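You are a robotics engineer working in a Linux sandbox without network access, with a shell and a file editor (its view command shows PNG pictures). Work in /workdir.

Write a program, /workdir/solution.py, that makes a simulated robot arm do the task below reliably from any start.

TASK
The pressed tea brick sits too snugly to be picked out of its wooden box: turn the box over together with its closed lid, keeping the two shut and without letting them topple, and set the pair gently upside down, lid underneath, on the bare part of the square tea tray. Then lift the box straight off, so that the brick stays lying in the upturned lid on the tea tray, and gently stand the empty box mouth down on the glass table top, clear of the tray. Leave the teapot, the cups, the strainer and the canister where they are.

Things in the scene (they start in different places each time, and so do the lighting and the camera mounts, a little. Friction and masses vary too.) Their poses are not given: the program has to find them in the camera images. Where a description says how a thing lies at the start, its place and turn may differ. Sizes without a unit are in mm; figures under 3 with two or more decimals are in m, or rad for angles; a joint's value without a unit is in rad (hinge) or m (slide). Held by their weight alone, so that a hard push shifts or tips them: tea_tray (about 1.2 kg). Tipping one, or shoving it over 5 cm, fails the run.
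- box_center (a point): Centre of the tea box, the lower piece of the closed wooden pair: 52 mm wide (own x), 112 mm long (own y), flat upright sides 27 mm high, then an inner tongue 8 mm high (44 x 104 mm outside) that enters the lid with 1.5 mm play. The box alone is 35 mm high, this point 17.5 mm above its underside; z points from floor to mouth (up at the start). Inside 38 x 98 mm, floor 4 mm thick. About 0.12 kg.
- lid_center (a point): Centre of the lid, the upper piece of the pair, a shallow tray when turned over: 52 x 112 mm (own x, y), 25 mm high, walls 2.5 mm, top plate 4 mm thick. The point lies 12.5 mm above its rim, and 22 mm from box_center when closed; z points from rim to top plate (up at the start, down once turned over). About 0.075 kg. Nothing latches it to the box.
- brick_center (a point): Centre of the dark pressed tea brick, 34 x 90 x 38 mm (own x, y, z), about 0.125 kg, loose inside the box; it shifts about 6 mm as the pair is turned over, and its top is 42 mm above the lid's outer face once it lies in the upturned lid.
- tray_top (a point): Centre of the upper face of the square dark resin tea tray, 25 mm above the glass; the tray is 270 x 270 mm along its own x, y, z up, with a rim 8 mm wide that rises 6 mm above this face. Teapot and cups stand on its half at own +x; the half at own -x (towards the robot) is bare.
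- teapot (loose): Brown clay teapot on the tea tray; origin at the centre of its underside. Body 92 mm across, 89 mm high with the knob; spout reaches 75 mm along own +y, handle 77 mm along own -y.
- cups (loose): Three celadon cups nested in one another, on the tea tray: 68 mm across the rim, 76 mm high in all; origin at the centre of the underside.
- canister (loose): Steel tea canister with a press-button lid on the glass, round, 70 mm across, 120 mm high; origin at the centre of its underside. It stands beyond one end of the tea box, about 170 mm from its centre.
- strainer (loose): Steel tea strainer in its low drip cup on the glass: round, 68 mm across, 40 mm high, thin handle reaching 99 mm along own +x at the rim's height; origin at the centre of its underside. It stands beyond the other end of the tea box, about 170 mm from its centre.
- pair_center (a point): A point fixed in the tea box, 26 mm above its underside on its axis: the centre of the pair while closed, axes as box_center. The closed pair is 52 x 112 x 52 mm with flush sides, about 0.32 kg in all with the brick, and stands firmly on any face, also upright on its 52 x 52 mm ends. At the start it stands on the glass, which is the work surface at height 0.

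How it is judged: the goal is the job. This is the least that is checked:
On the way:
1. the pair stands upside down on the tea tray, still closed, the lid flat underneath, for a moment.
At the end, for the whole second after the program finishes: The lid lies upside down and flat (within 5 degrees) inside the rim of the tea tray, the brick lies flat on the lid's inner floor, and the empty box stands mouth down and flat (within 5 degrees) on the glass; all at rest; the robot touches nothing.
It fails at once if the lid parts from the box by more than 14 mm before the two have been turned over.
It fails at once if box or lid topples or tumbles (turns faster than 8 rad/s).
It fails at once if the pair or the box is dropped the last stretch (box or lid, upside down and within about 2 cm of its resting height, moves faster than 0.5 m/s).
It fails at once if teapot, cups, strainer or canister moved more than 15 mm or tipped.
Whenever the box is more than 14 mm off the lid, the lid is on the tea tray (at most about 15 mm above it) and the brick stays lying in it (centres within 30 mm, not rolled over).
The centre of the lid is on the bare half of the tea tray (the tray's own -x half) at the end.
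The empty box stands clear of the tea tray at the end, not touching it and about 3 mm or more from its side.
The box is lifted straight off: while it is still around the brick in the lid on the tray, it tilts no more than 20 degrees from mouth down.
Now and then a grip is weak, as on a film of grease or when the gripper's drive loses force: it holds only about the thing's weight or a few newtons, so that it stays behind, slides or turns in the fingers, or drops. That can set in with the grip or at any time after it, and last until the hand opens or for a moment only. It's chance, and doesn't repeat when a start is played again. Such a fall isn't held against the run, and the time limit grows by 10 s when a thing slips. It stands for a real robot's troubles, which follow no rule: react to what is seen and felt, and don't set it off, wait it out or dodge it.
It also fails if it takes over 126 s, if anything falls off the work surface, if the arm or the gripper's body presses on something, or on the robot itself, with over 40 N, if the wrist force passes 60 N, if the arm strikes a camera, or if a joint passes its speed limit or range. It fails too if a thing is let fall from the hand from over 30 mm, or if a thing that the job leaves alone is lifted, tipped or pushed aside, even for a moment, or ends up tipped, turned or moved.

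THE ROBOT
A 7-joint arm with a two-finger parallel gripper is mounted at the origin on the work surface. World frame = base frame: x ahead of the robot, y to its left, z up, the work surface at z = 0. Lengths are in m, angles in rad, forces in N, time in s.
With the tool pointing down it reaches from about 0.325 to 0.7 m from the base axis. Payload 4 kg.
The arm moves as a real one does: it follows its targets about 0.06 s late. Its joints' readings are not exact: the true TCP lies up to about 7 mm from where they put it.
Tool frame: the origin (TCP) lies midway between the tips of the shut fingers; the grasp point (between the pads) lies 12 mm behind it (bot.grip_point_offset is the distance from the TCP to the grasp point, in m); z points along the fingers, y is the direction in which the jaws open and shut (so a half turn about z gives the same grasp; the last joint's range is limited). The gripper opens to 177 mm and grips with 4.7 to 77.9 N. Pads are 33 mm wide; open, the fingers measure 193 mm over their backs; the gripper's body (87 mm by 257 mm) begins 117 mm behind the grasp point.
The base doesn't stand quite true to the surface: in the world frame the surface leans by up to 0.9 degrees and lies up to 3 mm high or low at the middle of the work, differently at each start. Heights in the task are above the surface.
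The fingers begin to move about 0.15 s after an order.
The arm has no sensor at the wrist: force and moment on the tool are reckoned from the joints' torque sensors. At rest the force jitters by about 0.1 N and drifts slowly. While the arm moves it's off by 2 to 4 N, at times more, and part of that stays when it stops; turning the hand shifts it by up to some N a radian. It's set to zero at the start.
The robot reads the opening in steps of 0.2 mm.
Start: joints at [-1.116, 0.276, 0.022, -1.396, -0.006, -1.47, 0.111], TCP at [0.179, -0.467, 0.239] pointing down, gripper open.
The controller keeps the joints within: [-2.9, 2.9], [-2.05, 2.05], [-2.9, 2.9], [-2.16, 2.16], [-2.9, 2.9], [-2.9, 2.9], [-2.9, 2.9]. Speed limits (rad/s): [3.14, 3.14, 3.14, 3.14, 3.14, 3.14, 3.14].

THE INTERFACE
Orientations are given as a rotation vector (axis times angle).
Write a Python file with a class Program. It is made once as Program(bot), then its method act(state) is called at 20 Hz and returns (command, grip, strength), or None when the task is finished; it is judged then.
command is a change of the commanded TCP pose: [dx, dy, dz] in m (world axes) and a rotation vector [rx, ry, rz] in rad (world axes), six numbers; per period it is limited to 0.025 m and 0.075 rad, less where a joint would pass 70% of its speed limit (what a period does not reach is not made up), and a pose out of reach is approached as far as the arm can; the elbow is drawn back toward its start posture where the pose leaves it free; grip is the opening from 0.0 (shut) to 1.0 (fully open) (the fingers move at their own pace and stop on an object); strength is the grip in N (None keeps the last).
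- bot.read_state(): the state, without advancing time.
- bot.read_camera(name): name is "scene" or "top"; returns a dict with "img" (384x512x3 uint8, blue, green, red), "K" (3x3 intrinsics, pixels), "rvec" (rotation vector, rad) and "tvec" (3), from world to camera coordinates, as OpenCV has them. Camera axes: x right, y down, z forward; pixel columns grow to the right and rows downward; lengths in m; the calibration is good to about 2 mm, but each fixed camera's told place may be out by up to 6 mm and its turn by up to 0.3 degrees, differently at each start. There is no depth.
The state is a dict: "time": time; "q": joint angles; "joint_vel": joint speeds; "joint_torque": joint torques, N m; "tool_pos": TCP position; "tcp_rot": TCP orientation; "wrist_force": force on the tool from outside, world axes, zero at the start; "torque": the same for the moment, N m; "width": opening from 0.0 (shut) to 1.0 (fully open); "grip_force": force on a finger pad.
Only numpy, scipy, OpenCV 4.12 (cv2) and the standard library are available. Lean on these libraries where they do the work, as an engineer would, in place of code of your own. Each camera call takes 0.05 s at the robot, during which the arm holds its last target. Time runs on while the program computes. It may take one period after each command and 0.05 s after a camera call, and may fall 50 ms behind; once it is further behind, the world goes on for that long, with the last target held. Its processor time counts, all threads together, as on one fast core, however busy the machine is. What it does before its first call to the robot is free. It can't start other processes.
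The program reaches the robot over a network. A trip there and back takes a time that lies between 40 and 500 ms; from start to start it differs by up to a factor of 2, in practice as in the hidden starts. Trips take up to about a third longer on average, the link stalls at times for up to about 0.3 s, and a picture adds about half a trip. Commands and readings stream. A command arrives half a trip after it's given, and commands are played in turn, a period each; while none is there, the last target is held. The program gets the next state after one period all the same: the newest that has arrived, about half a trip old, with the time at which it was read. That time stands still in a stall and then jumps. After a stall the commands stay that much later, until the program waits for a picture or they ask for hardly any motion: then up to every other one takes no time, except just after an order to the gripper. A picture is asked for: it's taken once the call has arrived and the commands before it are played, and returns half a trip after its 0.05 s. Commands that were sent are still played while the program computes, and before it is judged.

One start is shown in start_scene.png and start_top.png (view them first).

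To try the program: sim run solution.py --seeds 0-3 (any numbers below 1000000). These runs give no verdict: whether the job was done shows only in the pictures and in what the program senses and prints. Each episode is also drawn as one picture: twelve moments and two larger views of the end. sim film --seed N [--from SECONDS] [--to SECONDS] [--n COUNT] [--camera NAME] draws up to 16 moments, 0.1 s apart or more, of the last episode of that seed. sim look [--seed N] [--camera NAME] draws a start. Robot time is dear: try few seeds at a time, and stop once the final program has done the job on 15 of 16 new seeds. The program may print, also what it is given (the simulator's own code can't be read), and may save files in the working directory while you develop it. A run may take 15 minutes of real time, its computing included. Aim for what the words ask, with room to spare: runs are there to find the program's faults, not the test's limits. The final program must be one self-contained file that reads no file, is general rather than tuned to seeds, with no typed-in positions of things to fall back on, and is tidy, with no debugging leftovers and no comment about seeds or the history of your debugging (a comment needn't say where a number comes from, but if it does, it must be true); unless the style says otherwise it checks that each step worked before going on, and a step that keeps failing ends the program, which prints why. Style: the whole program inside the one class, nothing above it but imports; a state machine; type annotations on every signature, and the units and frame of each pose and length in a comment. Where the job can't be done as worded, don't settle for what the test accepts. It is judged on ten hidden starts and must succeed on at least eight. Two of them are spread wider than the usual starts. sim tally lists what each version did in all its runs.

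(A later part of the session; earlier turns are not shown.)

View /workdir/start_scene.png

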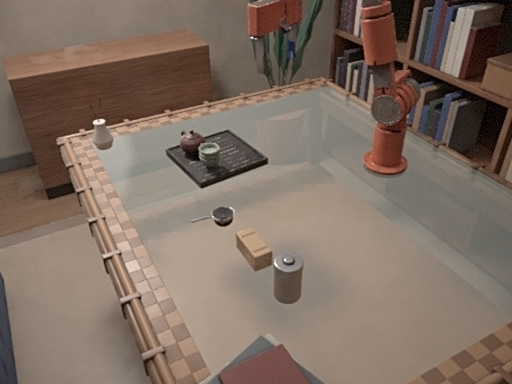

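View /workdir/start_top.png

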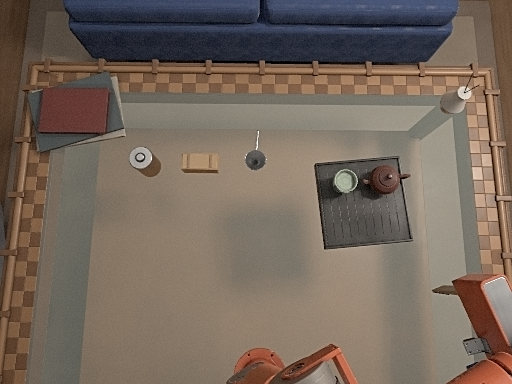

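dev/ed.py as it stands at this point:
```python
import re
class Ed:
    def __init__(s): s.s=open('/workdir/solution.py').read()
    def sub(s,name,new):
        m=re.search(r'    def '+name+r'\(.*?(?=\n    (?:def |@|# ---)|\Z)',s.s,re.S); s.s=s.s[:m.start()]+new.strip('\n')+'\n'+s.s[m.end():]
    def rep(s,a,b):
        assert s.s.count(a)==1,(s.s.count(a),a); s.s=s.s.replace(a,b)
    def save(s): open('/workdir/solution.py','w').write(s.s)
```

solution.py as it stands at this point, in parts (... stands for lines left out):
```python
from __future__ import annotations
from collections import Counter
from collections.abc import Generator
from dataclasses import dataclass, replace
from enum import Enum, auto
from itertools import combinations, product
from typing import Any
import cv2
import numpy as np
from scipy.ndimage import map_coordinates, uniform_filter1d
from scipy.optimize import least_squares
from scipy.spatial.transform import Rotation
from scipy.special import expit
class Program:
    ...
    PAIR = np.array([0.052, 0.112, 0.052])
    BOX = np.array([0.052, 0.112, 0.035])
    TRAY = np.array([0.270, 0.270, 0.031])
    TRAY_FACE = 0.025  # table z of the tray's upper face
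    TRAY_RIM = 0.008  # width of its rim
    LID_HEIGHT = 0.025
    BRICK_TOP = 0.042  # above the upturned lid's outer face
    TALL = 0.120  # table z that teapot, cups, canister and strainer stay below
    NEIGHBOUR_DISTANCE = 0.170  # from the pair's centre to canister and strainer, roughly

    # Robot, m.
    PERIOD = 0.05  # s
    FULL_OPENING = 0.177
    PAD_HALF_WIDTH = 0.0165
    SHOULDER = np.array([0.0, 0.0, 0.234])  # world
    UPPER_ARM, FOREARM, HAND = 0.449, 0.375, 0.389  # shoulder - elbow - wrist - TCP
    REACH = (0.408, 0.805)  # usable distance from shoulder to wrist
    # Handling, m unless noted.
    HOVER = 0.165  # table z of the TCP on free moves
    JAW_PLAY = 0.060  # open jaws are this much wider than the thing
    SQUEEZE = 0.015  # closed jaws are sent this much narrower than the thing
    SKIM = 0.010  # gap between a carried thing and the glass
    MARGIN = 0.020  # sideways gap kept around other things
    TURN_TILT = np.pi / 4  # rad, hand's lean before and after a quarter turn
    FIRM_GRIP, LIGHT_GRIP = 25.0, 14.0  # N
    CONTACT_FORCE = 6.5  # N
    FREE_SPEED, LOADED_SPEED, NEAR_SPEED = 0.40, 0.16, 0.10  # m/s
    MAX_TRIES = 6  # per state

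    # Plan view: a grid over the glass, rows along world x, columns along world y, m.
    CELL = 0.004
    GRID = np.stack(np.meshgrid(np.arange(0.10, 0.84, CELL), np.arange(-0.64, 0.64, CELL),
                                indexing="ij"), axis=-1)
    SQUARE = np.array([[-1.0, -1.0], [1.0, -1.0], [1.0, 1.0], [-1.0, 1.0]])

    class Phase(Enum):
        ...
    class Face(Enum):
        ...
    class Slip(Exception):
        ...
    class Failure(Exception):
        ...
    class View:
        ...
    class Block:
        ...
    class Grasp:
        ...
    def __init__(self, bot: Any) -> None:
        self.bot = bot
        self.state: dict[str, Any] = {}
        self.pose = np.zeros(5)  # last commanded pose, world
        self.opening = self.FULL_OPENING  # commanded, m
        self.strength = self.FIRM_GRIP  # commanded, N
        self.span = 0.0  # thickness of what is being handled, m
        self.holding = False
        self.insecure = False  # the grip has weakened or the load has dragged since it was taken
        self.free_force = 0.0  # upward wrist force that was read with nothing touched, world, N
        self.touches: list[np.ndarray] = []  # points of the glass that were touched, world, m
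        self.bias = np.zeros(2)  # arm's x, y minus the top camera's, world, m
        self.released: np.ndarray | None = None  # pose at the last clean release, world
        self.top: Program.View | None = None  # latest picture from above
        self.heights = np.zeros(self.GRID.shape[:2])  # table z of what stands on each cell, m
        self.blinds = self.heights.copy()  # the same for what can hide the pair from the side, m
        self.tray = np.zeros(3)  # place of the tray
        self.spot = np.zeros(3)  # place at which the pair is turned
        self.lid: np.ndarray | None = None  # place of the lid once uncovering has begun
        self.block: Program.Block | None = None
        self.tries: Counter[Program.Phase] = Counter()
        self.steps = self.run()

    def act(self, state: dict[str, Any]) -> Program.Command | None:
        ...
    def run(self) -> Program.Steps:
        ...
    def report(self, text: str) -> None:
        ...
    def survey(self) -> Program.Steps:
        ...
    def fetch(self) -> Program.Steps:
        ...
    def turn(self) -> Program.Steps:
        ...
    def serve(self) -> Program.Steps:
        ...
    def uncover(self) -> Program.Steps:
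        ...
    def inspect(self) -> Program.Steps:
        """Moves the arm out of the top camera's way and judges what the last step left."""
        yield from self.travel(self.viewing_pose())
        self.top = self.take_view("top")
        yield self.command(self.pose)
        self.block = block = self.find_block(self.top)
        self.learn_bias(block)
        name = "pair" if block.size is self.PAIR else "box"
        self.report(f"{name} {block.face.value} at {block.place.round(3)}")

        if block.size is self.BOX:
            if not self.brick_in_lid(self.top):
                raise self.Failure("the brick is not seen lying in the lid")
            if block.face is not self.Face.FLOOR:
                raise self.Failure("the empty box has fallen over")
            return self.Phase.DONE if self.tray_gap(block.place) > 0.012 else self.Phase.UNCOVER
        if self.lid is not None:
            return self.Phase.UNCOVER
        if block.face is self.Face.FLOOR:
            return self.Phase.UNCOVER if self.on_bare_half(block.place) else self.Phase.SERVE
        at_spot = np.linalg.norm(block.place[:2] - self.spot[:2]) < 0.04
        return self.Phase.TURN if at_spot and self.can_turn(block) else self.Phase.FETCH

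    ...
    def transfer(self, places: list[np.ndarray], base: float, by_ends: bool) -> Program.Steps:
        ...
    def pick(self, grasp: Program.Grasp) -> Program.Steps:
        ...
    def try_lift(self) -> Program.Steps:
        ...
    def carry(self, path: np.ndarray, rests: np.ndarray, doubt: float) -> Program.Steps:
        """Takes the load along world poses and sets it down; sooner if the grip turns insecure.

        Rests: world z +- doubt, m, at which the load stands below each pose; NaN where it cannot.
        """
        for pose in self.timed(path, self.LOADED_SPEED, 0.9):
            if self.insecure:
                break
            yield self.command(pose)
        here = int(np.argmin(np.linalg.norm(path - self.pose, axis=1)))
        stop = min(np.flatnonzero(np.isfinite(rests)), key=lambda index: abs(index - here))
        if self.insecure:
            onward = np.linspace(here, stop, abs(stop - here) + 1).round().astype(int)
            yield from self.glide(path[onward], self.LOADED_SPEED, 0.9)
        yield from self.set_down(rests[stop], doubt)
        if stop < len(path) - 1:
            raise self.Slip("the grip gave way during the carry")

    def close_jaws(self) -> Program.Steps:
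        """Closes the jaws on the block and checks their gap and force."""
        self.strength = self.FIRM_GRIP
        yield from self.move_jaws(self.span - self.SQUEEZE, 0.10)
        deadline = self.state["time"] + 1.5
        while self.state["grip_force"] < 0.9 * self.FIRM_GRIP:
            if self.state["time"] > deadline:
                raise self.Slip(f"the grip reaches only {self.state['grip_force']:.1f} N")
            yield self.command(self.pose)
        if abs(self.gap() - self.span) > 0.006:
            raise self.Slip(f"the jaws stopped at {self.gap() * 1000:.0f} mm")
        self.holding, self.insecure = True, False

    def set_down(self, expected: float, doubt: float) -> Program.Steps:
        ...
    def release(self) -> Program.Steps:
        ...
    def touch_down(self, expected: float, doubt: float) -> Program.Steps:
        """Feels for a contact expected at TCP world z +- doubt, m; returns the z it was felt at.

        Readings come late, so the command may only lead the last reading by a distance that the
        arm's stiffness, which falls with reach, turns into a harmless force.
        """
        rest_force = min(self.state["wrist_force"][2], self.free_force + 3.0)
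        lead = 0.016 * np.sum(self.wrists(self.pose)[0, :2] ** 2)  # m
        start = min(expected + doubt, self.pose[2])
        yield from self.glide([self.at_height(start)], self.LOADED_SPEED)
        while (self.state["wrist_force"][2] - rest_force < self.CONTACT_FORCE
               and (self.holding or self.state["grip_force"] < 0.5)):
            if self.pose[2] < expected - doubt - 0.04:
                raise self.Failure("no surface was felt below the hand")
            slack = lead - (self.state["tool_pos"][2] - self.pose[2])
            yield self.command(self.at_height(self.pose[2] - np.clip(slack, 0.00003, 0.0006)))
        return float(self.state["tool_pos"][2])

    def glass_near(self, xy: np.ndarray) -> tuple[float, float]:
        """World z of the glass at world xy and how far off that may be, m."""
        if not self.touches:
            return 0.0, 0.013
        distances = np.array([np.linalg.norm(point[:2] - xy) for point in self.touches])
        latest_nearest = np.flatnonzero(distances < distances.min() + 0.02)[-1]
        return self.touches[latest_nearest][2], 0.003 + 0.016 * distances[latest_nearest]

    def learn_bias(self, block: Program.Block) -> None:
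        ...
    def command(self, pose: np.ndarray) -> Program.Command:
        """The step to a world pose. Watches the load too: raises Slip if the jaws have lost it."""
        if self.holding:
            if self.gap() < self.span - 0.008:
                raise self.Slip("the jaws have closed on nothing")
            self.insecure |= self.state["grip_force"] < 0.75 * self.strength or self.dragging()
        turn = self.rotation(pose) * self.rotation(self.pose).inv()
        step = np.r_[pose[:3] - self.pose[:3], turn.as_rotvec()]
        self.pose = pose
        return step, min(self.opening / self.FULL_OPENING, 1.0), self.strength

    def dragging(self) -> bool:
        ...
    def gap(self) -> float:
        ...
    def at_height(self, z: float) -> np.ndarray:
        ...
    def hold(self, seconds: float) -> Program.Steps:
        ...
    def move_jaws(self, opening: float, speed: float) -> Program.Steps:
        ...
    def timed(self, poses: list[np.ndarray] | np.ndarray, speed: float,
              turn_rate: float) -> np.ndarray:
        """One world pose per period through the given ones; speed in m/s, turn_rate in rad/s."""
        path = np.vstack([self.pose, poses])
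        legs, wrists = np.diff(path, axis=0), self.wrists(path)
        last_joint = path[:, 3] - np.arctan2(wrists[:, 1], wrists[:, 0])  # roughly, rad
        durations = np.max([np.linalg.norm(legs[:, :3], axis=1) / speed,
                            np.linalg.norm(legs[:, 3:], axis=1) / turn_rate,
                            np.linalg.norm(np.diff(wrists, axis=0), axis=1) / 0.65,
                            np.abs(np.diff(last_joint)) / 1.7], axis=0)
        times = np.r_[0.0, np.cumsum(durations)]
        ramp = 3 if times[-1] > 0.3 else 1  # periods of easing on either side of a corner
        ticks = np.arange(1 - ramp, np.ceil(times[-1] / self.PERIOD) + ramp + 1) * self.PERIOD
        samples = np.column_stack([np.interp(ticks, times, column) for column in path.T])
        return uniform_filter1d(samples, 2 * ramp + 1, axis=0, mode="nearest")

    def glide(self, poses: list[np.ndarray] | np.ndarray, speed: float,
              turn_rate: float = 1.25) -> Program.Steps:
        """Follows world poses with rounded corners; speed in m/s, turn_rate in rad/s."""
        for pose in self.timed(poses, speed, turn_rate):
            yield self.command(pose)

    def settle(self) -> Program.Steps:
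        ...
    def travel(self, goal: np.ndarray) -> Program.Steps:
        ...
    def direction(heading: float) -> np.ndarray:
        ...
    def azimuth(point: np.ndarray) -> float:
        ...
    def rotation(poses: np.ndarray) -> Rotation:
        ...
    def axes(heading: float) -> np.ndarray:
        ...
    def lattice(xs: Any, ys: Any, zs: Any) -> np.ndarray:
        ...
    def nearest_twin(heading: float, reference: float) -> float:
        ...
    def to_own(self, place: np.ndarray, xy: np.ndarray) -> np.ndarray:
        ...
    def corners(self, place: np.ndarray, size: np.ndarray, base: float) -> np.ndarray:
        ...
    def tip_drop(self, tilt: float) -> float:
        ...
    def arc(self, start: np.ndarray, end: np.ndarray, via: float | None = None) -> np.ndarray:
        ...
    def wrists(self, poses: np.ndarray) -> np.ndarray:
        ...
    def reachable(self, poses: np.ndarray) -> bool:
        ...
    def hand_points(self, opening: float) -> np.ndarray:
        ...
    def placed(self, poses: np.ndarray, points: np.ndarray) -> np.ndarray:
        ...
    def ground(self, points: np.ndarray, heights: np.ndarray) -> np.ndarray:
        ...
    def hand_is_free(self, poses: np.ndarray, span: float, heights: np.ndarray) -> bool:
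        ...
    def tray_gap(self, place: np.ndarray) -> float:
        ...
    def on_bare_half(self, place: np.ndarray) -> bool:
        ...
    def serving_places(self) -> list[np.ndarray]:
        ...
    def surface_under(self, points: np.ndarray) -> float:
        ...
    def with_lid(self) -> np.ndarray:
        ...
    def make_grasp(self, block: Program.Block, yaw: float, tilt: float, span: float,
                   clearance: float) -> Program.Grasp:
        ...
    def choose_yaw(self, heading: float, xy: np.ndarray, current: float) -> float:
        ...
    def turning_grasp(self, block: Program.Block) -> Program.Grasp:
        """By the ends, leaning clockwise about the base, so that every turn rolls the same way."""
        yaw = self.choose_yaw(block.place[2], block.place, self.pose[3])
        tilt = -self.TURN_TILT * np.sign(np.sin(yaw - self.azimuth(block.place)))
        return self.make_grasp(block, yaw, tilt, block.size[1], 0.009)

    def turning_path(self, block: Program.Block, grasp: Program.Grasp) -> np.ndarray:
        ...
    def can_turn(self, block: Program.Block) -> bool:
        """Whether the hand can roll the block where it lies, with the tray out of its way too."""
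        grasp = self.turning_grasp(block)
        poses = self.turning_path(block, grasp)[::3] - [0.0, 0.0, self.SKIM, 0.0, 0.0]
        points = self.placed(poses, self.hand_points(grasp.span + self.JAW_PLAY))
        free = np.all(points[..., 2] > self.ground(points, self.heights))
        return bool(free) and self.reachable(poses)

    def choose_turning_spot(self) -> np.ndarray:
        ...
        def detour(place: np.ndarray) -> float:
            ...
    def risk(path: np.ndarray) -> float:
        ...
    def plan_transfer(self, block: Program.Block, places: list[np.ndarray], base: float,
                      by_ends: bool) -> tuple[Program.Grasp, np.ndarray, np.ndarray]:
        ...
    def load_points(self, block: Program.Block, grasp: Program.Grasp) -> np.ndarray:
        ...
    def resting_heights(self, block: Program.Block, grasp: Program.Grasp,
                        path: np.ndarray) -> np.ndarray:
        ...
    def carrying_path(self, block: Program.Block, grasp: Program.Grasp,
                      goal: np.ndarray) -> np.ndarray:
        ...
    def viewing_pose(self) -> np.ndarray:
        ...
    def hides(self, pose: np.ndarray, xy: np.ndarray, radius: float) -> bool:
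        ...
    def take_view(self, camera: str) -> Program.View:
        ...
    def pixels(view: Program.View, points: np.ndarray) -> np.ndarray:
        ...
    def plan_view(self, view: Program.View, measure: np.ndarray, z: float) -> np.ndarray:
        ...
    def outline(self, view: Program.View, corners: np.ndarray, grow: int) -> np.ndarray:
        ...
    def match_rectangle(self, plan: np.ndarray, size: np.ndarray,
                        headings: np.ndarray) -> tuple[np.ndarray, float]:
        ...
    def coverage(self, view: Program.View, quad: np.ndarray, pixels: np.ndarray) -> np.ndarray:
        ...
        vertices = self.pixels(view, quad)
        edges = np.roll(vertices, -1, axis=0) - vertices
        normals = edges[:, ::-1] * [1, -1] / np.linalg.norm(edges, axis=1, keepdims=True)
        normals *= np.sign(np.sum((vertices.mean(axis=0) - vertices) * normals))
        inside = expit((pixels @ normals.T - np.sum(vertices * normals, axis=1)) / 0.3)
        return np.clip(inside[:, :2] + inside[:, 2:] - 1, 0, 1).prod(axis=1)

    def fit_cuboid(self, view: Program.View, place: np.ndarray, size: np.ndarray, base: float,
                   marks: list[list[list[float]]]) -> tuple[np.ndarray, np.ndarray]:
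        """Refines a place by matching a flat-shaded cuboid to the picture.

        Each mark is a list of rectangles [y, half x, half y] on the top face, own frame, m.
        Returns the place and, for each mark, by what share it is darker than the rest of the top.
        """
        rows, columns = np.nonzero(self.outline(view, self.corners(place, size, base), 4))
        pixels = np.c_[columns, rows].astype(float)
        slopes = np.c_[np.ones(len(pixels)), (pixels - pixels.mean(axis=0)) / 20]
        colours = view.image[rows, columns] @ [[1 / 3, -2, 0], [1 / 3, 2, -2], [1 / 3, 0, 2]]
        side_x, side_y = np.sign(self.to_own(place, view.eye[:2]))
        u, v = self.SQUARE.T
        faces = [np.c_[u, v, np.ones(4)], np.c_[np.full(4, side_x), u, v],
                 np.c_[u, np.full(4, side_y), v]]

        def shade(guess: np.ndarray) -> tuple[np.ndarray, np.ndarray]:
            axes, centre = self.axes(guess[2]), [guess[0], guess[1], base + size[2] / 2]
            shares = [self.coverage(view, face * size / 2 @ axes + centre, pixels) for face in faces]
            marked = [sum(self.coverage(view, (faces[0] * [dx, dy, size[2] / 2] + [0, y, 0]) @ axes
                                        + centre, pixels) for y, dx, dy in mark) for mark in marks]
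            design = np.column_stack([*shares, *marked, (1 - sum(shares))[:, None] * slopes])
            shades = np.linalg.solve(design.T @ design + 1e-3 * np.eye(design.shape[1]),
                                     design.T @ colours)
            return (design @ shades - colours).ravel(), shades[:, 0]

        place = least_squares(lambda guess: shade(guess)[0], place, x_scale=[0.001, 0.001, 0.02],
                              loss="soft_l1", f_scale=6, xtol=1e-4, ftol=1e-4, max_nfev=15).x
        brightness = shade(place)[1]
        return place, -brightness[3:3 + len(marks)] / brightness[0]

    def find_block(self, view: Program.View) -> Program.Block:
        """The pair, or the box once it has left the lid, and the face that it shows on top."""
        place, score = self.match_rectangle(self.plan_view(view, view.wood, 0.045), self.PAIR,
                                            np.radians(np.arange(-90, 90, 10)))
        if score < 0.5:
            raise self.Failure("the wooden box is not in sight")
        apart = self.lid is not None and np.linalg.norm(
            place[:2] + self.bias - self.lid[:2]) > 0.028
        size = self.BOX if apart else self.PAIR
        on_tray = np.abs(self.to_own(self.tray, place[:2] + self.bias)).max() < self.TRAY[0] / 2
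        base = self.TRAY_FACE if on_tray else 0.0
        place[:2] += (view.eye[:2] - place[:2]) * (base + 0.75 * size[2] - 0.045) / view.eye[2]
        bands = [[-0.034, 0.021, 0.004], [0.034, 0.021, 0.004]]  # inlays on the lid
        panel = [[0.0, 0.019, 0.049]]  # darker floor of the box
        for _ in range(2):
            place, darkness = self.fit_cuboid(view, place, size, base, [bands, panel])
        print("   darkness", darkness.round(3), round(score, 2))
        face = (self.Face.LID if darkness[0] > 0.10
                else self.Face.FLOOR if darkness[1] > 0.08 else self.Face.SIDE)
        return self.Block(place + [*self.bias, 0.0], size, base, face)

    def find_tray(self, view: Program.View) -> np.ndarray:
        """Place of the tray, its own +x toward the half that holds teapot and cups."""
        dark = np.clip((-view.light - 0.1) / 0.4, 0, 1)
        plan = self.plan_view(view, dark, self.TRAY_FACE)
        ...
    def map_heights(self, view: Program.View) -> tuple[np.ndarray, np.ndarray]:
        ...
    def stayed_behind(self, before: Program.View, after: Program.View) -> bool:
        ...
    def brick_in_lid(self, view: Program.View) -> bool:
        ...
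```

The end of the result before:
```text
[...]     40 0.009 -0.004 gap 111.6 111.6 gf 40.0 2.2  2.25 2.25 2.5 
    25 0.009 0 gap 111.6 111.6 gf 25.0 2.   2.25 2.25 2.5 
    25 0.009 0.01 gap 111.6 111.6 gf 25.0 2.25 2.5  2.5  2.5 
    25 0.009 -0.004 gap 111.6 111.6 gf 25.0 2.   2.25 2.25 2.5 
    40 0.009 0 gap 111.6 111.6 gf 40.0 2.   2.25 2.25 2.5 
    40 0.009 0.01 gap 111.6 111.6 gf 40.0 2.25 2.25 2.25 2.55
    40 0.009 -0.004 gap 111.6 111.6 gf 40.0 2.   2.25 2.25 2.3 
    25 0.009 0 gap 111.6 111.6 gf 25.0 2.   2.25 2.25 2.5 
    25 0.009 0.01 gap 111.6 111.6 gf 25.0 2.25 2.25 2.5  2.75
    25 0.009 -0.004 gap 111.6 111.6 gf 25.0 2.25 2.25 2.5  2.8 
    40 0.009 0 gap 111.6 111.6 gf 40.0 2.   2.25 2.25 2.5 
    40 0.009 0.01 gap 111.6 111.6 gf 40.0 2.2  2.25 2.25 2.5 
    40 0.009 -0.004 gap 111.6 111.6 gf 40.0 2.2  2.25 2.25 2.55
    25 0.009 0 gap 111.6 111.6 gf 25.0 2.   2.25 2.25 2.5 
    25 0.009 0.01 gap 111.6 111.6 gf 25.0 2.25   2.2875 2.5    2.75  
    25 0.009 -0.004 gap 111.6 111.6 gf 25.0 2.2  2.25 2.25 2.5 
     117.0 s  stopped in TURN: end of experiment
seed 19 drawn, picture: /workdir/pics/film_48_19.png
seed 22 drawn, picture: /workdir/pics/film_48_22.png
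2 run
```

```bash
cd /workdir && cat > dev/face.py <<'EOF'
import pickle,sys,glob,numpy as np,cv2,io,contextlib
sys.path.insert(0,'/workdir')
from solution import Program
from scipy.ndimage import map_coordinates
np.set_printoptions(precision=3,suppress=True,linewidth=200)
class Bot:
    def read_camera(s,n): return s.d
def feats(P,v,blk):
    place=blk.place-[*P.bias,0]
    def S(m,xs,ys):
        pts=P.lattice(np.array(xs)/1e3,np.array(ys)/1e3,[0.])@P.axes(place[2])+[*place[:2],blk.base+blk.size[2]]
        return map_coordinates(m,P.pixels(v,pts).T[::-1],order=1).reshape(len(ys),len(xs))
    L=v.light
    xs=np.arange(-14,15,2); band=min(-(S(L,xs,[s*25,s*34,s*43]).mean(1)@[-.5,1,-.5]) for s in(1,-1))
    ys=np.arange(-44,45,2)
    def panel(m):
        a=S(m,[-22.5,-13,13,22.5],ys); b=S(m,xs,[-52.5,-43,43,52.5]).T
        return np.array([np.median(a[:,0]-a[:,1]),np.median(a[:,3]-a[:,2]),np.median(b[:,0]-b[:,1]),np.median(b[:,3]-b[:,2])])
    pr=S(L,np.arange(-12,12.1,1),ys).mean(0); seam=((pr[:-14]+pr[14:])/2-pr[7:-7]).max()
    return band,panel(L).mean(),-panel(v.red).mean(),seam
rows=[];ims=[]
for f in sorted(glob.glob('dev/logs/*.pkl')):
    log,im=pickle.load(open(f,'rb')); b=Bot(); b.d=im[0][2]; P=Program(b); P.state=log[0][0]
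    tops=[i for i in im if i[1]=='top']
    with contextlib.redirect_stdout(io.StringIO()):
        list(P.survey())
        for k,i in enumerate(tops):
            b.d=i[2]; v=P.take_view(''); P.lid=i[4] if k==len(tops)-1 else None
            blk=P.find_block(v); rows.append(feats(P,v,blk))
            ims.append(cv2.resize(cv2.getRectSubPix(b.d['img'],(48,48),tuple(P.pixels(v,np.r_[blk.place[:2],.05]))),(120,120),interpolation=cv2.INTER_CUBIC))
rows=np.array(rows); pickle.dump(rows,open('dev/face.pkl','wb'))
lid=rows[:,0]>.05; print('lid band',np.sort(rows[lid,0])[[0,1,2,-1]],'others',np.sort(rows[~lid,0])[[0,-3,-2,-1]])
o=[i for i in np.argsort(rows[:,1]-rows[:,3]) if not lid[i]]
for n,i in enumerate(o): print(n,rows[i],end='\n' if n%4==3 else '   ')
t=[ims[i] for i in o]; t+=[0*t[0]]*(-len(t)%14); cv2.imwrite('dev/a.png',np.vstack([np.hstack(t[i:i+14]) for i in range(0,len(t),14)]))
EOF
python3 dev/face.py
```

View /workdir/dev/a.png

```text
lid band [0.141 0.144 0.171 0.238] others [-0.052  0.004  0.006  0.024]
0 [-0.007  0.003  0.014  0.238]   1 [-0.052  0.013  0.02   0.171]   2 [-0.019  0.01   0.021  0.147]   3 [-0.013  0.014  0.021  0.142]
4 [-0.001  0.008  0.016  0.135]   5 [-0.034  0.005  0.02   0.129]   6 [-0.009  0.044  0.033  0.163]   7 [-0.04   0.003  0.023  0.113]
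8 [0.006 0.023 0.016 0.131]   9 [-0.009  0.01   0.01   0.117]   10 [ 0.024 -0.018 -0.001  0.086]   11 [0.    0.01  0.021 0.113]
12 [-0.031  0.014  0.026  0.11 ]   13 [-0.002 -0.004  0.027  0.087]   14 [-0.015  0.011  0.016  0.092]   15 [-0.003  0.024  0.007  0.101]
16 [0.004 0.042 0.034 0.115]   17 [-0.008  0.007  0.02   0.073]   18 [-0.017  0.009  0.013  0.07 ]   19 [-0.011  0.006  0.021  0.063]
20 [-0.002  0.012  0.019  0.069]   21 [-0.003  0.01   0.018  0.065]   22 [-0.01   0.004  0.014  0.054]   23 [-0.012  0.009  0.022  0.049]
24 [-0.008  0.121  0.013  0.005]   25 [-0.005  0.125  0.043  0.006]   26 [-0.015  0.136  0.064  0.003]   27 [-0.007  0.149  0.036  0.011]
28 [-0.008  0.139  0.038  0.001]   29 [-0.004  0.143  0.053  0.004]   30 [-0.009  0.139  0.04  -0.002]   31 [-0.009  0.147  0.048  0.003]
32 [-0.008  0.147  0.043  0.001]   33 [-0.005  0.147  0.05   0.   ]   34 [-0.004  0.156  0.05   0.005]   35 [-0.004  0.155  0.046  0.002]
36 [0.001 0.162 0.059 0.004]   37 [-0.008  0.162  0.047  0.003]   38 [-0.005  0.159  0.043 -0.001]   39 [0.    0.164 0.056 0.003]
40 [-0.003  0.16   0.047 -0.002]   41 [-0.01   0.162  0.048  0.001]   42 [-0.002  0.166  0.048  0.004]   43 [0.    0.165 0.05  0.002]
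44 [-0.006  0.163  0.052 -0.002]   45 [-0.003  0.167  0.055  0.001]   46 [-0.003  0.168  0.048  0.002]   47 [-0.004  0.168  0.055  0.001]
48 [-0.008  0.166  0.048 -0.001]   49 [-0.004  0.17   0.051  0.002]   50 [-0.009  0.172  0.053  0.001]   51 [-0.006  0.173  0.055  0.001]
52 [-0.006  0.175  0.058  0.002]   53 [-0.022  0.175  0.06   0.001]   54 [-0.005  0.183  0.052  0.004]   55 [-0.004  0.177  0.053 -0.002]
56 [-0.003  0.183  0.067  0.003]   57 [-0.008  0.181  0.055  0.001]   58 [-0.019  0.186  0.057  0.004]   59 [-0.005  0.183  0.062  0.   ]
60 [-0.008  0.187  0.054  0.001]   61 [-0.003  0.188  0.049  0.002]   62 [-0.007  0.186  0.06  -0.   ]   63 [0.003 0.192 0.061 0.005]
64 [-0.009  0.19   0.056  0.002]   65 [-0.01   0.196  0.059  0.001]   66 [-0.003  0.199  0.063  0.002]   67 [-0.015  0.21   0.066  0.006]
68 [-0.003  0.205  0.064  0.001]   69 [-0.01   0.208  0.067  0.003]   70 [-0.001  0.217  0.068  0.008]   71 [-0.002  0.221  0.066  0.01 ]
```

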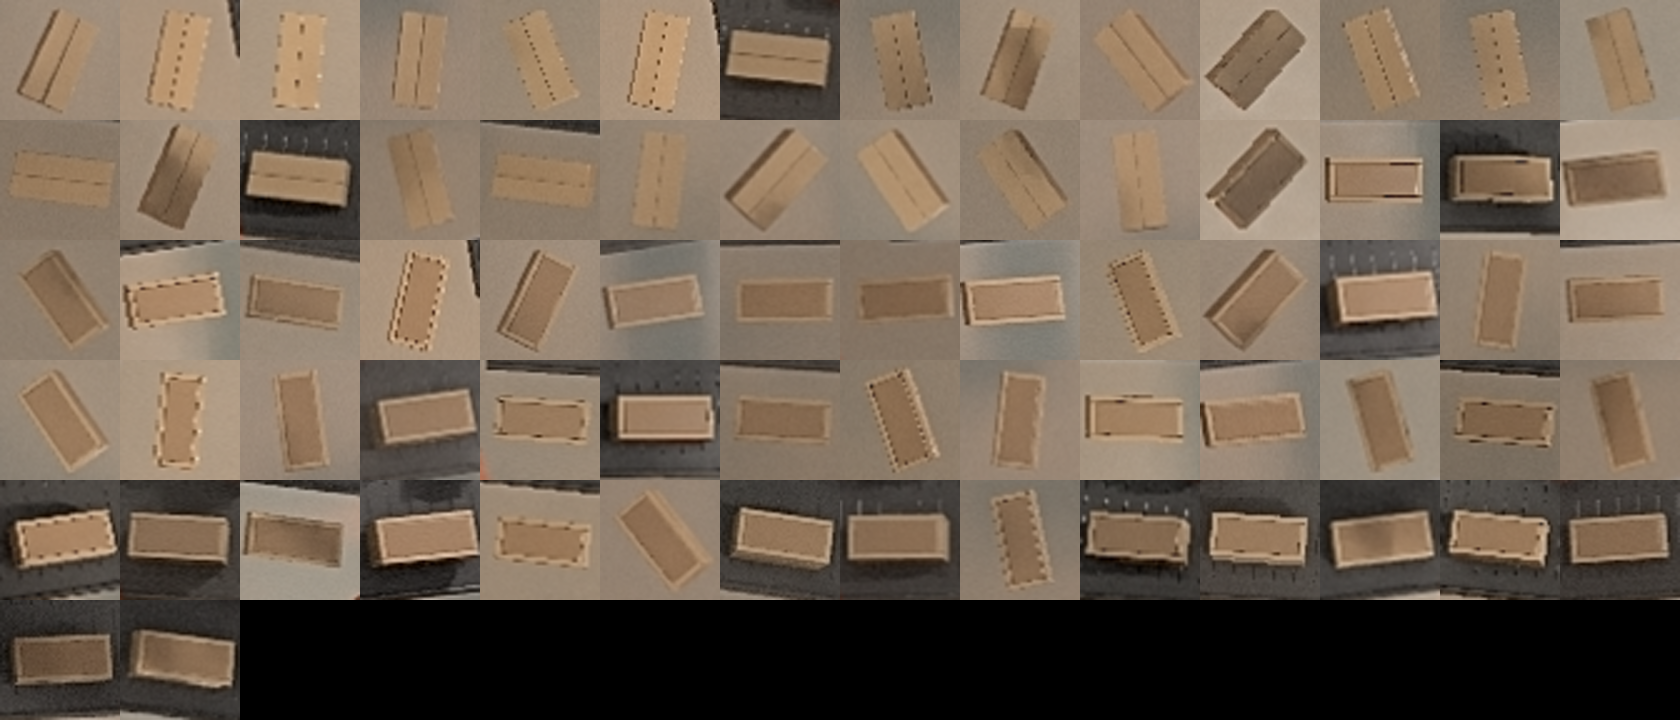

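```bash
cd /workdir && cat > dev/trk.py <<'EOF'
import pickle,sys,glob,numpy as np,itertools
np.set_printoptions(precision=2,suppress=True,linewidth=200)
for f in sorted(glob.glob('dev/logs/*.pkl'))[-int(sys.argv[1]):]:
    log,_=pickle.load(open(f,'rb')); C=np.array([l[2][:3] for l in log]); M=np.array([l[0]['tool_pos'] for l in log]); V=np.array([l[0]['joint_vel'] for l in log]); Q=np.array([l[0]['q'] for l in log])
    Cf=np.column_stack([np.interp(np.arange(0,len(C)-.99,.1),np.arange(len(C)),c) for c in C.T])
    d=np.array([np.linalg.norm(Cf[max(0,i-25)*10:i*10+1]-M[i],axis=1).min() for i in range(len(log))]); i=np.abs(V).max(1).argmax(); j=d.argmax()
    held=np.array([('carry' in l[3]) for l in log]); k=(d*held).argmax()
    print(f[-12:],'vmax',V[i].round(1),'q',Q[i].round(1),log[i][3][:28],'| dev %.0f %s t%.0f | carry dev %.0f %s'%(d[j]*1e3,log[j][3][:28],log[j][0]['time'],d[k]*1e3,log[k][3][:5]),'q4min %.2f q7 %.2f'%(Q[:,3].min(),np.abs(Q[:,6]).max()), 'corr',sum(1 for l in log if l[3].endswith('settle') and np.abs(l[1][0]).max()>1e-6)//6)
EOF
python3 dev/trk.py 16
```

```text
95426696.pkl vmax [-1.3  0.2 -0.3  0.3  1.4 -0.2 -1.8] q [ 0.6  0.1 -0.3 -1.8  0.1 -1.2  1.5] inspect/travel/glide | dev 8 turn/set_down/settle t29 | carry dev 0 surve q4min -2.14 q7 2.69 corr 1
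96669189.pkl vmax [-1.1  0.  -0.1  0.3  1.4 -0.1 -1.6] q [-0.2  0.2 -0.2 -1.7  0.  -1.2  1.6] inspect/travel/glide | dev 9 turn/set_down/settle t29 | carry dev 0 surve q4min -2.11 q7 2.60 corr 1
06646713.pkl vmax [-1.2  0.1 -0.1  0.3  1.4 -0.2 -1.7] q [ 0.1  0.2 -0.3 -1.7  0.1 -1.2  1.5] inspect/travel/glide | dev 10 turn/set_down/settle t45 | carry dev 0 surve q4min -2.03 q7 2.62 corr 1
39453786.pkl vmax [ 1.  -0.4  0.1 -0.3 -1.3  0.5  1.8] q [-0.3  0.1 -0.1 -1.8  0.3 -1.3  1.4] serve/transfer/pick/travel/g | dev 10 fetch/transfer/pick/settle t3 | carry dev 0 surve q4min -2.06 q7 2.66 corr 1
63897421.pkl vmax [-1.2  0.2 -0.2  0.3  1.4 -0.3 -1.8] q [ 0.5  0.1 -0.3 -1.8  0.2 -1.2  1.5] inspect/travel/glide | dev 9 turn/set_down/settle t26 | carry dev 0 surve q4min -2.09 q7 2.66 corr 1
55570211.pkl vmax [-0.5  0.1 -0.4  0.   1.  -0.1 -2.2] q [ 0.6  0.  -0.2 -1.9  0.3 -1.  -1. ] inspect/travel/glide | dev 11 fetch/transfer/pick/settle t4 | carry dev 0 surve q4min -2.09 q7 2.58 corr 2
69778213.pkl vmax [ 1.1 -0.3  0.3 -0.3 -1.2  0.4  1.6] q [ 0.2  0.2 -0.1 -1.7  0.2 -1.3  1.4] serve/transfer/pick/travel/g | dev 10 turn/set_down/settle t43 | carry dev 0 surve q4min -2.09 q7 2.59 corr 1
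74222323.pkl vmax [-1.2  0.2 -0.2  0.3  1.4 -0.2 -1.8] q [-0.5  0.1 -0.3 -1.8  0.1 -1.2  1.5] inspect/travel/glide | dev 8 uncover/transfer/pick/settle t64 | carry dev 0 surve q4min -2.11 q7 2.68 corr 1
21406135.pkl vmax [-1.2  0.  -0.1  0.2  1.3 -0.  -1.6] q [ 0.7  0.2 -0.2 -1.7  0.  -1.2  1.7] inspect/travel/glide | dev 9 turn/carry/set_down/settle t44 | carry dev 9 turn/ q4min -2.09 q7 2.59 corr 1
44822555.pkl vmax [ 1.  -0.5  0.2 -0.3 -1.3  0.5  1.8] q [-0.8  0.1 -0.2 -1.8  0.3 -1.3  1.3] serve/transfer/pick/travel/g | dev 10 inspect/travel/glide t18 | carry dev 7 turn/ q4min -2.14 q7 2.68 corr 1
48920884.pkl vmax [-0.3  0.3 -0.6  0.1  1.  -0.2 -2.2] q [ 0.5 -0.1 -0.5 -2.   0.3 -1.  -1. ] inspect/travel/glide | dev 8 turn/carry/set_down/settle t40 | carry dev 8 turn/ q4min -2.07 q7 2.51 corr 2
12845724.pkl vmax [-1.3  0.1 -0.2  0.3  1.4 -0.2 -1.7] q [ 0.8  0.2 -0.3 -1.7  0.1 -1.2  1.6] inspect/travel/glide | dev 11 turn/carry t38 | carry dev 11 turn/ q4min -2.09 q7 2.62 corr 1
56960909.pkl vmax [-0.5  0.1 -0.4  0.   1.   0.  -2.2] q [-0.1  0.  -0.2 -1.9  0.3 -1.  -0.9] inspect/travel/glide | dev 9 turn/carry/set_down/settle t51 | carry dev 9 turn/ q4min -2.00 q7 2.46 corr 2
15073279.pkl vmax [-1.1  0.  -0.1  0.2  1.3 -0.1 -1.6] q [-0.2  0.2 -0.2 -1.7  0.1 -1.3  1.6] inspect/travel/glide | dev 9 uncover/transfer/pick/travel t61 | carry dev 9 turn/ q4min -2.09 q7 2.59 corr 1
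41265579.pkl vmax [-1.2  0.  -0.2  0.2  1.4 -0.1 -1.6] q [ 0.4  0.2 -0.3 -1.8  0.1 -1.2  1.6] inspect/travel/glide | dev 9 turn/carry/set_down/settle t37 | carry dev 9 turn/ q4min -2.09 q7 2.63 corr 1
11169285.pkl vmax [-1.1  0.1 -0.3  0.3  1.4 -0.1 -1.8] q [-0.   0.1 -0.3 -1.8  0.1 -1.2  1.6] inspect/travel/glide | dev 8 turn/carry/set_down/settle t29 | carry dev 8 turn/ q4min -2.11 q7 2.69 corr 2
```

```bash
cd /workdir && python3 - <<'EOF'
import sys,re; sys.path.insert(0,'/workdir/dev')
from ed import Ed
e=Ed()
e.rep('FIRM_GRIP, LIGHT_GRIP = 25.0, 14.0  # N','FIRM_GRIP = 40.0  # N, clamps box and lid alike\n    LIGHT_GRIP = 15.0  # N, lets the load slide before it can press hard on anything')
e.rep('''        self.strength = self.FIRM_GRIP
        yield from self.move_jaws''','''        self.strength = self.FIRM_GRIP if self.block.size is self.PAIR else self.LIGHT_GRIP
        yield from self.move_jaws''')
e.rep('< 0.9 * self.FIRM_GRIP:','< 0.95 * self.strength:')
e.rep('''            self.insecure |= self.state["grip_force"] < 0.75 * self.strength or self.dragging()
''','''            if self.dragging():
                self.insecure, self.strength = True, self.LIGHT_GRIP
            self.insecure |= self.state["grip_force"] < 0.85 * self.strength
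''')
e.rep('''        while (self.state["wrist_force"][2] - rest_force < self.CONTACT_FORCE
               and (self.holding or self.state["grip_force"] < 0.5)):
''','''        while not self.in_contact(rest_force):
''')
e.rep('''    def glass_near(''','''    def in_contact(self, rest_force: float) -> bool:
        """Whether the load, or else the fingertips, press down; rest_force is the wrist's, N."""
        push = self.state["wrist_force"][2] - rest_force
        if self.holding:
            return push > self.CONTACT_FORCE
        return push > 1.5 * self.CONTACT_FORCE or self.state["grip_force"] > 0.5

    def glass_near(''')
e.rep('np.abs(np.diff(last_joint)) / 1.7','np.abs(np.diff(last_joint)) / 1.4')
e.rep('self.timed(path, self.LOADED_SPEED, 0.9)','self.timed(path, self.LOADED_SPEED, self.LOADED_TURN_RATE)')
e.rep('self.glide(path[onward], self.LOADED_SPEED, 0.9)','self.glide(path[onward], self.LOADED_SPEED, self.LOADED_TURN_RATE)')
e.rep('turn_rate: float = 1.25','turn_rate: float = FREE_TURN_RATE')
e.rep('''0.16, 0.10  # m/s
''','''0.16, 0.10  # m/s
    FREE_TURN_RATE, LOADED_TURN_RATE = 1.25, 0.85  # rad/s
''')
e.rep('block.size[1], 0.009)','block.size[1], 0.008)')
e.rep('''            if not self.brick_in_lid(self.top):
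                raise self.Failure("the brick is not seen lying in the lid")
            if block.face is not self.Face.FLOOR:
                raise self.Failure("the empty box has fallen over")
            return self.Phase.DONE if self.tray_gap(block.place) > 0.012 else self.Phase.UNCOVER
''','''            if self.tray_gap(block.place) < 0.012:
                return self.Phase.UNCOVER
            if not self.brick_in_lid(self.top):
                raise self.Failure("the brick is not seen lying in the lid")
            if block.face is not self.Face.FLOOR:
                raise self.Failure("the empty box has fallen over")
            return self.Phase.DONE
''')
e.rep('''        return bool(free) and self.reachable(poses)
''','''        skew = np.cos(block.place[2] - self.azimuth(block.place))  # uses up the last joint's range
        return bool(free and abs(skew) < 0.15) and self.reachable(poses)
''')
e.sub('fit_cuboid','''
    def fit_cuboid(self, view: Program.View, place: np.ndarray, size: np.ndarray,
                   base: float) -> np.ndarray:
        """Refines a block's place by matching a shaded cuboid, underside at table z base, m."""
        rows, columns = np.nonzero(self.outline(view, self.corners(place, size, base), 4))
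        pixels = np.c_[columns, rows].astype(float)
        slopes = np.c_[np.ones(len(pixels)), (pixels - pixels.mean(axis=0)) / 20]
        colours = view.image[rows, columns] @ [[1 / 3, -2, 0], [1 / 3, 2, -2], [1 / 3, 0, 2]]
        side_x, side_y = np.sign(self.to_own(place, view.eye[:2]))
        u, v = self.SQUARE.T
        top = np.c_[u, v, np.ones(4)]
        faces = [face * size / 2 for face in  # own frame, m
                 (top, np.c_[np.full(4, side_x), u, v], np.c_[u, np.full(4, side_y), v])]
        marks = [top * [dx, dy, size[2] / 2] + [0.0, y, 0.0] for y, dx, dy in self.MARKS]

        def mismatch(guess: np.ndarray) -> np.ndarray:
            axes, centre = self.axes(guess[2]), [guess[0], guess[1], base + size[2] / 2]
            shares = [self.coverage(view, quad @ axes + centre, pixels) for quad in faces + marks]
            background = 1 - sum(shares[:len(faces)])
            design = np.column_stack([shares[0][:, None] * slopes, *shares[1:],
                                      background[:, None] * slopes])
            shades = np.linalg.solve(design.T @ design + 1e-3 * np.eye(design.shape[1]),
                                     design.T @ colours)
            return (design @ shades - colours).ravel()

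        return least_squares(mismatch, place, x_scale=[0.001, 0.001, 0.02], loss="soft_l1",
                             f_scale=6, xtol=1e-4, ftol=1e-4, max_nfev=15).x

    def read_face(self, view: Program.View, place: np.ndarray, z: float) -> Program.Face:
        """Which face lies on top at table z, m, from contrasts too fine for shadows to mimic.

        The lid has two dark bands, the box's floor a light frame, and a side shows the seam.
        """
        def light(xs: Any, ys: Any) -> np.ndarray:
            """Log brightness at own xs (columns) and ys (rows), given in mm."""
            points = self.lattice(xs, ys, [0.0]) / 1000 @ self.axes(place[2]) + [*place[:2], z]
            samples = map_coordinates(view.light, self.pixels(view, points).T[::-1], order=1)
            return samples.reshape(len(ys), len(xs))

        across, along = np.arange(-14, 15, 2), np.arange(-44, 45, 2)  # own frame, mm
        bands = min(light(across, end * np.array([25, 34, 43])).mean(axis=0 + 1) @ [0.5, -1.0, 0.5]
                    for end in (-1, 1))
        frame = np.mean([np.median(step) for side in (-1, 1) for step in (
            light([side * 22.5], along) - light([side * 13], along),
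            light(across, [side * 52.5]) - light(across, [side * 43]))])
        profile = light(np.arange(-12, 13), along).mean(axis=0)
        seam = np.max((profile[:-14] + profile[14:]) / 2 - profile[7:-7])
        if bands > 0.075:
            return self.Face.LID
        return self.Face.FLOOR if frame - seam > 0.045 else self.Face.SIDE
'''.replace('0 + 1','1'))
i=e.s.index('        bands = [[-0.034'); j=e.s.index('        return self.Block(place + [*self.bias')
e.s=e.s[:i]+'''        for _ in range(2):
            place = self.fit_cuboid(view, place, size, base)
        face = self.read_face(view, place, base + size[2])
'''+e.s[j:]
e.rep('''    TALL = 0.120''','''    # The lid's two dark bands and the box's dark floor panel: own y, half x, half y.
    MARKS = ((-0.034, 0.021, 0.004), (0.034, 0.021, 0.004), (0.0, 0.019, 0.049))
    TALL = 0.120''')
e.s=re.sub(r'        print\("   .*\n','',e.s)
e.save()
EOF
grep -n "print" solution.py; awk 'length>100{print FILENAME": "FNR": "length}' solution.py
cat > dev/face2.py <<'EOF'
import pickle,sys,glob,numpy as np,io,contextlib
sys.path.insert(0,'/workdir')
from solution import Program
class Bot:
    def read_camera(s,n): return s.d
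for f in sorted(glob.glob('dev/logs/*.pkl')):
    log,im=pickle.load(open(f,'rb')); b=Bot(); b.d=im[0][2]; P=Program(b); P.state=log[0][0]
    tops=[i for i in im if i[1]=='top']; r=[]
    with contextlib.redirect_stdout(io.StringIO()): list(P.survey())
    for k,i in enumerate(tops):
        b.d=i[2]; v=P.take_view(''); P.lid=i[4] if k==len(tops)-1 else None
        blk=P.find_block(v); r.append('%s %.3f'%(blk.face.name,blk.place[2]))
    print(f[-12:],r)
EOF
python3 dev/face2.py
cat > dev/wide.py <<'EOF'
import sys,numpy as np,cv2,time,collections
sys.path.insert(0,'/workdir')
from solution import Program
from dataclasses import replace
np.set_printoptions(precision=2,suppress=True)
rng=np.random.default_rng(0); res=collections.Counter(); n=0
while n<200:
    P=Program(None); side=rng.choice([-1,1])
    P.tray=np.array([rng.uniform(.40,.70),side*rng.uniform(.05,.42),rng.uniform(-.35,.35)])
    pl=np.array([rng.uniform(.44,.73),-side*rng.uniform(.02,.38),rng.uniform(-.9,.9)])
    if np.hypot(*pl[:2])>.76 or np.hypot(*P.serving_places()[0][:2])>.72: continue
    ax=P.direction(pl[2]+np.pi/2); nb=[pl[:2]+e*ax*rng.uniform(.16,.18) for e in(1,-1)]
    if any(np.abs(P.to_own(P.tray,p)).max()<.135+r for p,r in((nb[0],.055),(nb[1],.055),(pl[:2],.11))): continue
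    n+=1
    own=P.to_own(P.tray,P.GRID); H=.031*(np.abs(own).max(-1)<.135); H[np.all(np.abs(own-[.075,0])<[.065,.155],-1)]=.12
    for p in nb:
        for k in (0,.05,.11): H[np.linalg.norm(P.GRID-(p+k*(p-[.34,0])),axis=-1)<.04]=.12
    P.heights=cv2.dilate(H,cv2.getStructuringElement(cv2.MORPH_ELLIPSE,(11,11))); P.pose=np.array([.18,-.467,.235,-1.2,0])
    P.top=Program.View(None,None,np.array([.34,0,1.2]),None,None,None,None); P.block=P.Block(pl,P.PAIR,0.,P.Face.LID); stage='spot'; t=time.process_time()
    try:
        P.spot=P.choose_turning_spot(); t=time.process_time()-t; tags=[]
        def do(places,base,ends):
            g,e,p=P.plan_transfer(P.block,places,base,ends); P.pose=P.released=e; P.opening=g.span+.06
            if p[:,2].max()>.1: tags.append(stage+' high')
            if not P.reachable(p): tags.append(stage+' unreach')
            if g.pose[4]: tags.append(stage+' tilt')
            if stage=='fetch' and g.span>.06: tags.append('fetch ends')
            v=P.viewing_pose()
            if not P.reachable(v): tags.append(stage+' view unreach')
            P.released=None; P.pose=e; P.viewing_pose(); P.pose=v
        stage='fetch'; do([P.spot],0.,False); P.block=replace(P.block,place=P.spot)
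        stage='serve'; do(P.serving_places(),.025,True); P.lid=P.serving_places()[0]
        stage='uncover'; P.block=P.Block(P.lid,P.BOX,.042,P.Face.FLOOR)
        places=[np.r_[xy,P.lid[2]] for xy in P.GRID[::5,::5].reshape(-1,2) if np.hypot(*xy)<.66 and abs(xy[1])<.45]; places.sort(key=lambda p:np.linalg.norm(p-P.lid))
        do([p for p in places if P.tray_gap(p)>.035],0.,True)
        res['ok']+=1; res.update(tags); res['slow']+=t>1.5
        if any('unreach' in x for x in tags): print(tags,pl,P.tray)
    except P.Failure as f: res[stage+': '+str(f)]+=1; print(stage,f,pl,P.tray)
print(res)
EOF
OMP_NUM_THREADS=1 python3 dev/wide.py
```

```text
175:        print(f"{self.state['time']:6.1f} s  {text}")
solution.py: 475: 101
solution.py: 620: 101
solution.py: 762: 101
solution.py: 913: 101
solution.py: 918: 101
solution.py: 938: 101
solution.py: 962: 101
48849180.pkl ['LID -0.247', 'LID -0.841', 'SIDE -0.843', 'FLOOR -0.833', 'FLOOR 0.096', 'FLOOR 0.095']
13693483.pkl ['LID -0.023', 'LID 1.459', 'SIDE 1.448', 'FLOOR 1.436', 'FLOOR -0.044', 'FLOOR -0.053']
95426696.pkl ['LID -0.050', 'LID -1.165', 'SIDE -1.177', 'FLOOR -1.194', 'FLOOR -0.052', 'FLOOR -0.047']
96669189.pkl ['LID -0.519', 'LID 1.148', 'SIDE 1.146', 'FLOOR 1.135', 'FLOOR 0.091', 'FLOOR 0.096']
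06646713.pkl ['LID -0.506', 'LID 1.460', 'SIDE 1.456', 'FLOOR 1.455', 'FLOOR -0.113', 'FLOOR -0.110']
39453786.pkl ['LID -0.205', 'LID 1.347', 'SIDE 1.337', 'SIDE 1.325', 'FLOOR 1.310', 'FLOOR 0.116', 'FLOOR 0.113']
63897421.pkl ['LID -0.189', 'LID -1.267', 'SIDE -1.270', 'FLOOR -1.273', 'FLOOR -0.131', 'FLOOR -0.128']
55570211.pkl ['LID -0.423', 'LID -0.942', 'LID -0.941', 'SIDE -0.922', 'FLOOR -0.924', 'FLOOR -0.163', 'FLOOR -0.167']
69778213.pkl ['LID 0.319', 'LID -1.271', 'SIDE -1.277', 'FLOOR -1.283', 'FLOOR 0.070', 'FLOOR 0.068']
74222323.pkl ['LID -0.603', 'LID 0.833', 'SIDE 0.824', 'FLOOR 0.815', 'FLOOR -0.053', 'FLOOR -0.049']
21406135.pkl ['LID -0.723', 'LID -1.151', 'SIDE -1.146', 'FLOOR -1.151', 'FLOOR -0.000', 'FLOOR -0.002']
44822555.pkl ['LID 0.018', 'LID 0.832', 'SIDE 0.821', 'FLOOR 0.813', 'FLOOR 0.028', 'FLOOR 0.021']
48920884.pkl ['LID -0.223', 'LID -1.372', 'LID -1.379', 'SIDE -1.370', 'SIDE -1.373', 'FLOOR -1.360', 'FLOOR 0.002', 'FLOOR 0.001']
12845724.pkl ['LID 0.036', 'LID -0.947', 'SIDE -0.948', 'FLOOR -0.958', 'FLOOR 0.094', 'FLOOR 0.082']
56960909.pkl ['LID 0.190', 'LID 1.458', 'SIDE 1.448', 'FLOOR 1.449', 'FLOOR 0.141', 'FLOOR 0.139']
15073279.pkl ['LID -0.337', 'LID 1.136', 'LID 1.139', 'LID 1.132', 'SIDE 1.125', 'SIDE -0.124', 'SIDE -0.135']
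41265579.pkl ['LID 0.330', 'LID -1.477', 'LID -1.449', 'SIDE -1.433', 'FLOOR -1.442', 'FLOOR 0.084', 'FLOOR 0.092']
11169285.pkl ['LID -0.392', 'LID 1.229', 'SIDE 1.220', 'SIDE -0.090', 'SIDE -0.104']
Counter({'ok': 200, 'serve high': 17, 'fetch high': 14, 'slow': 0})
```

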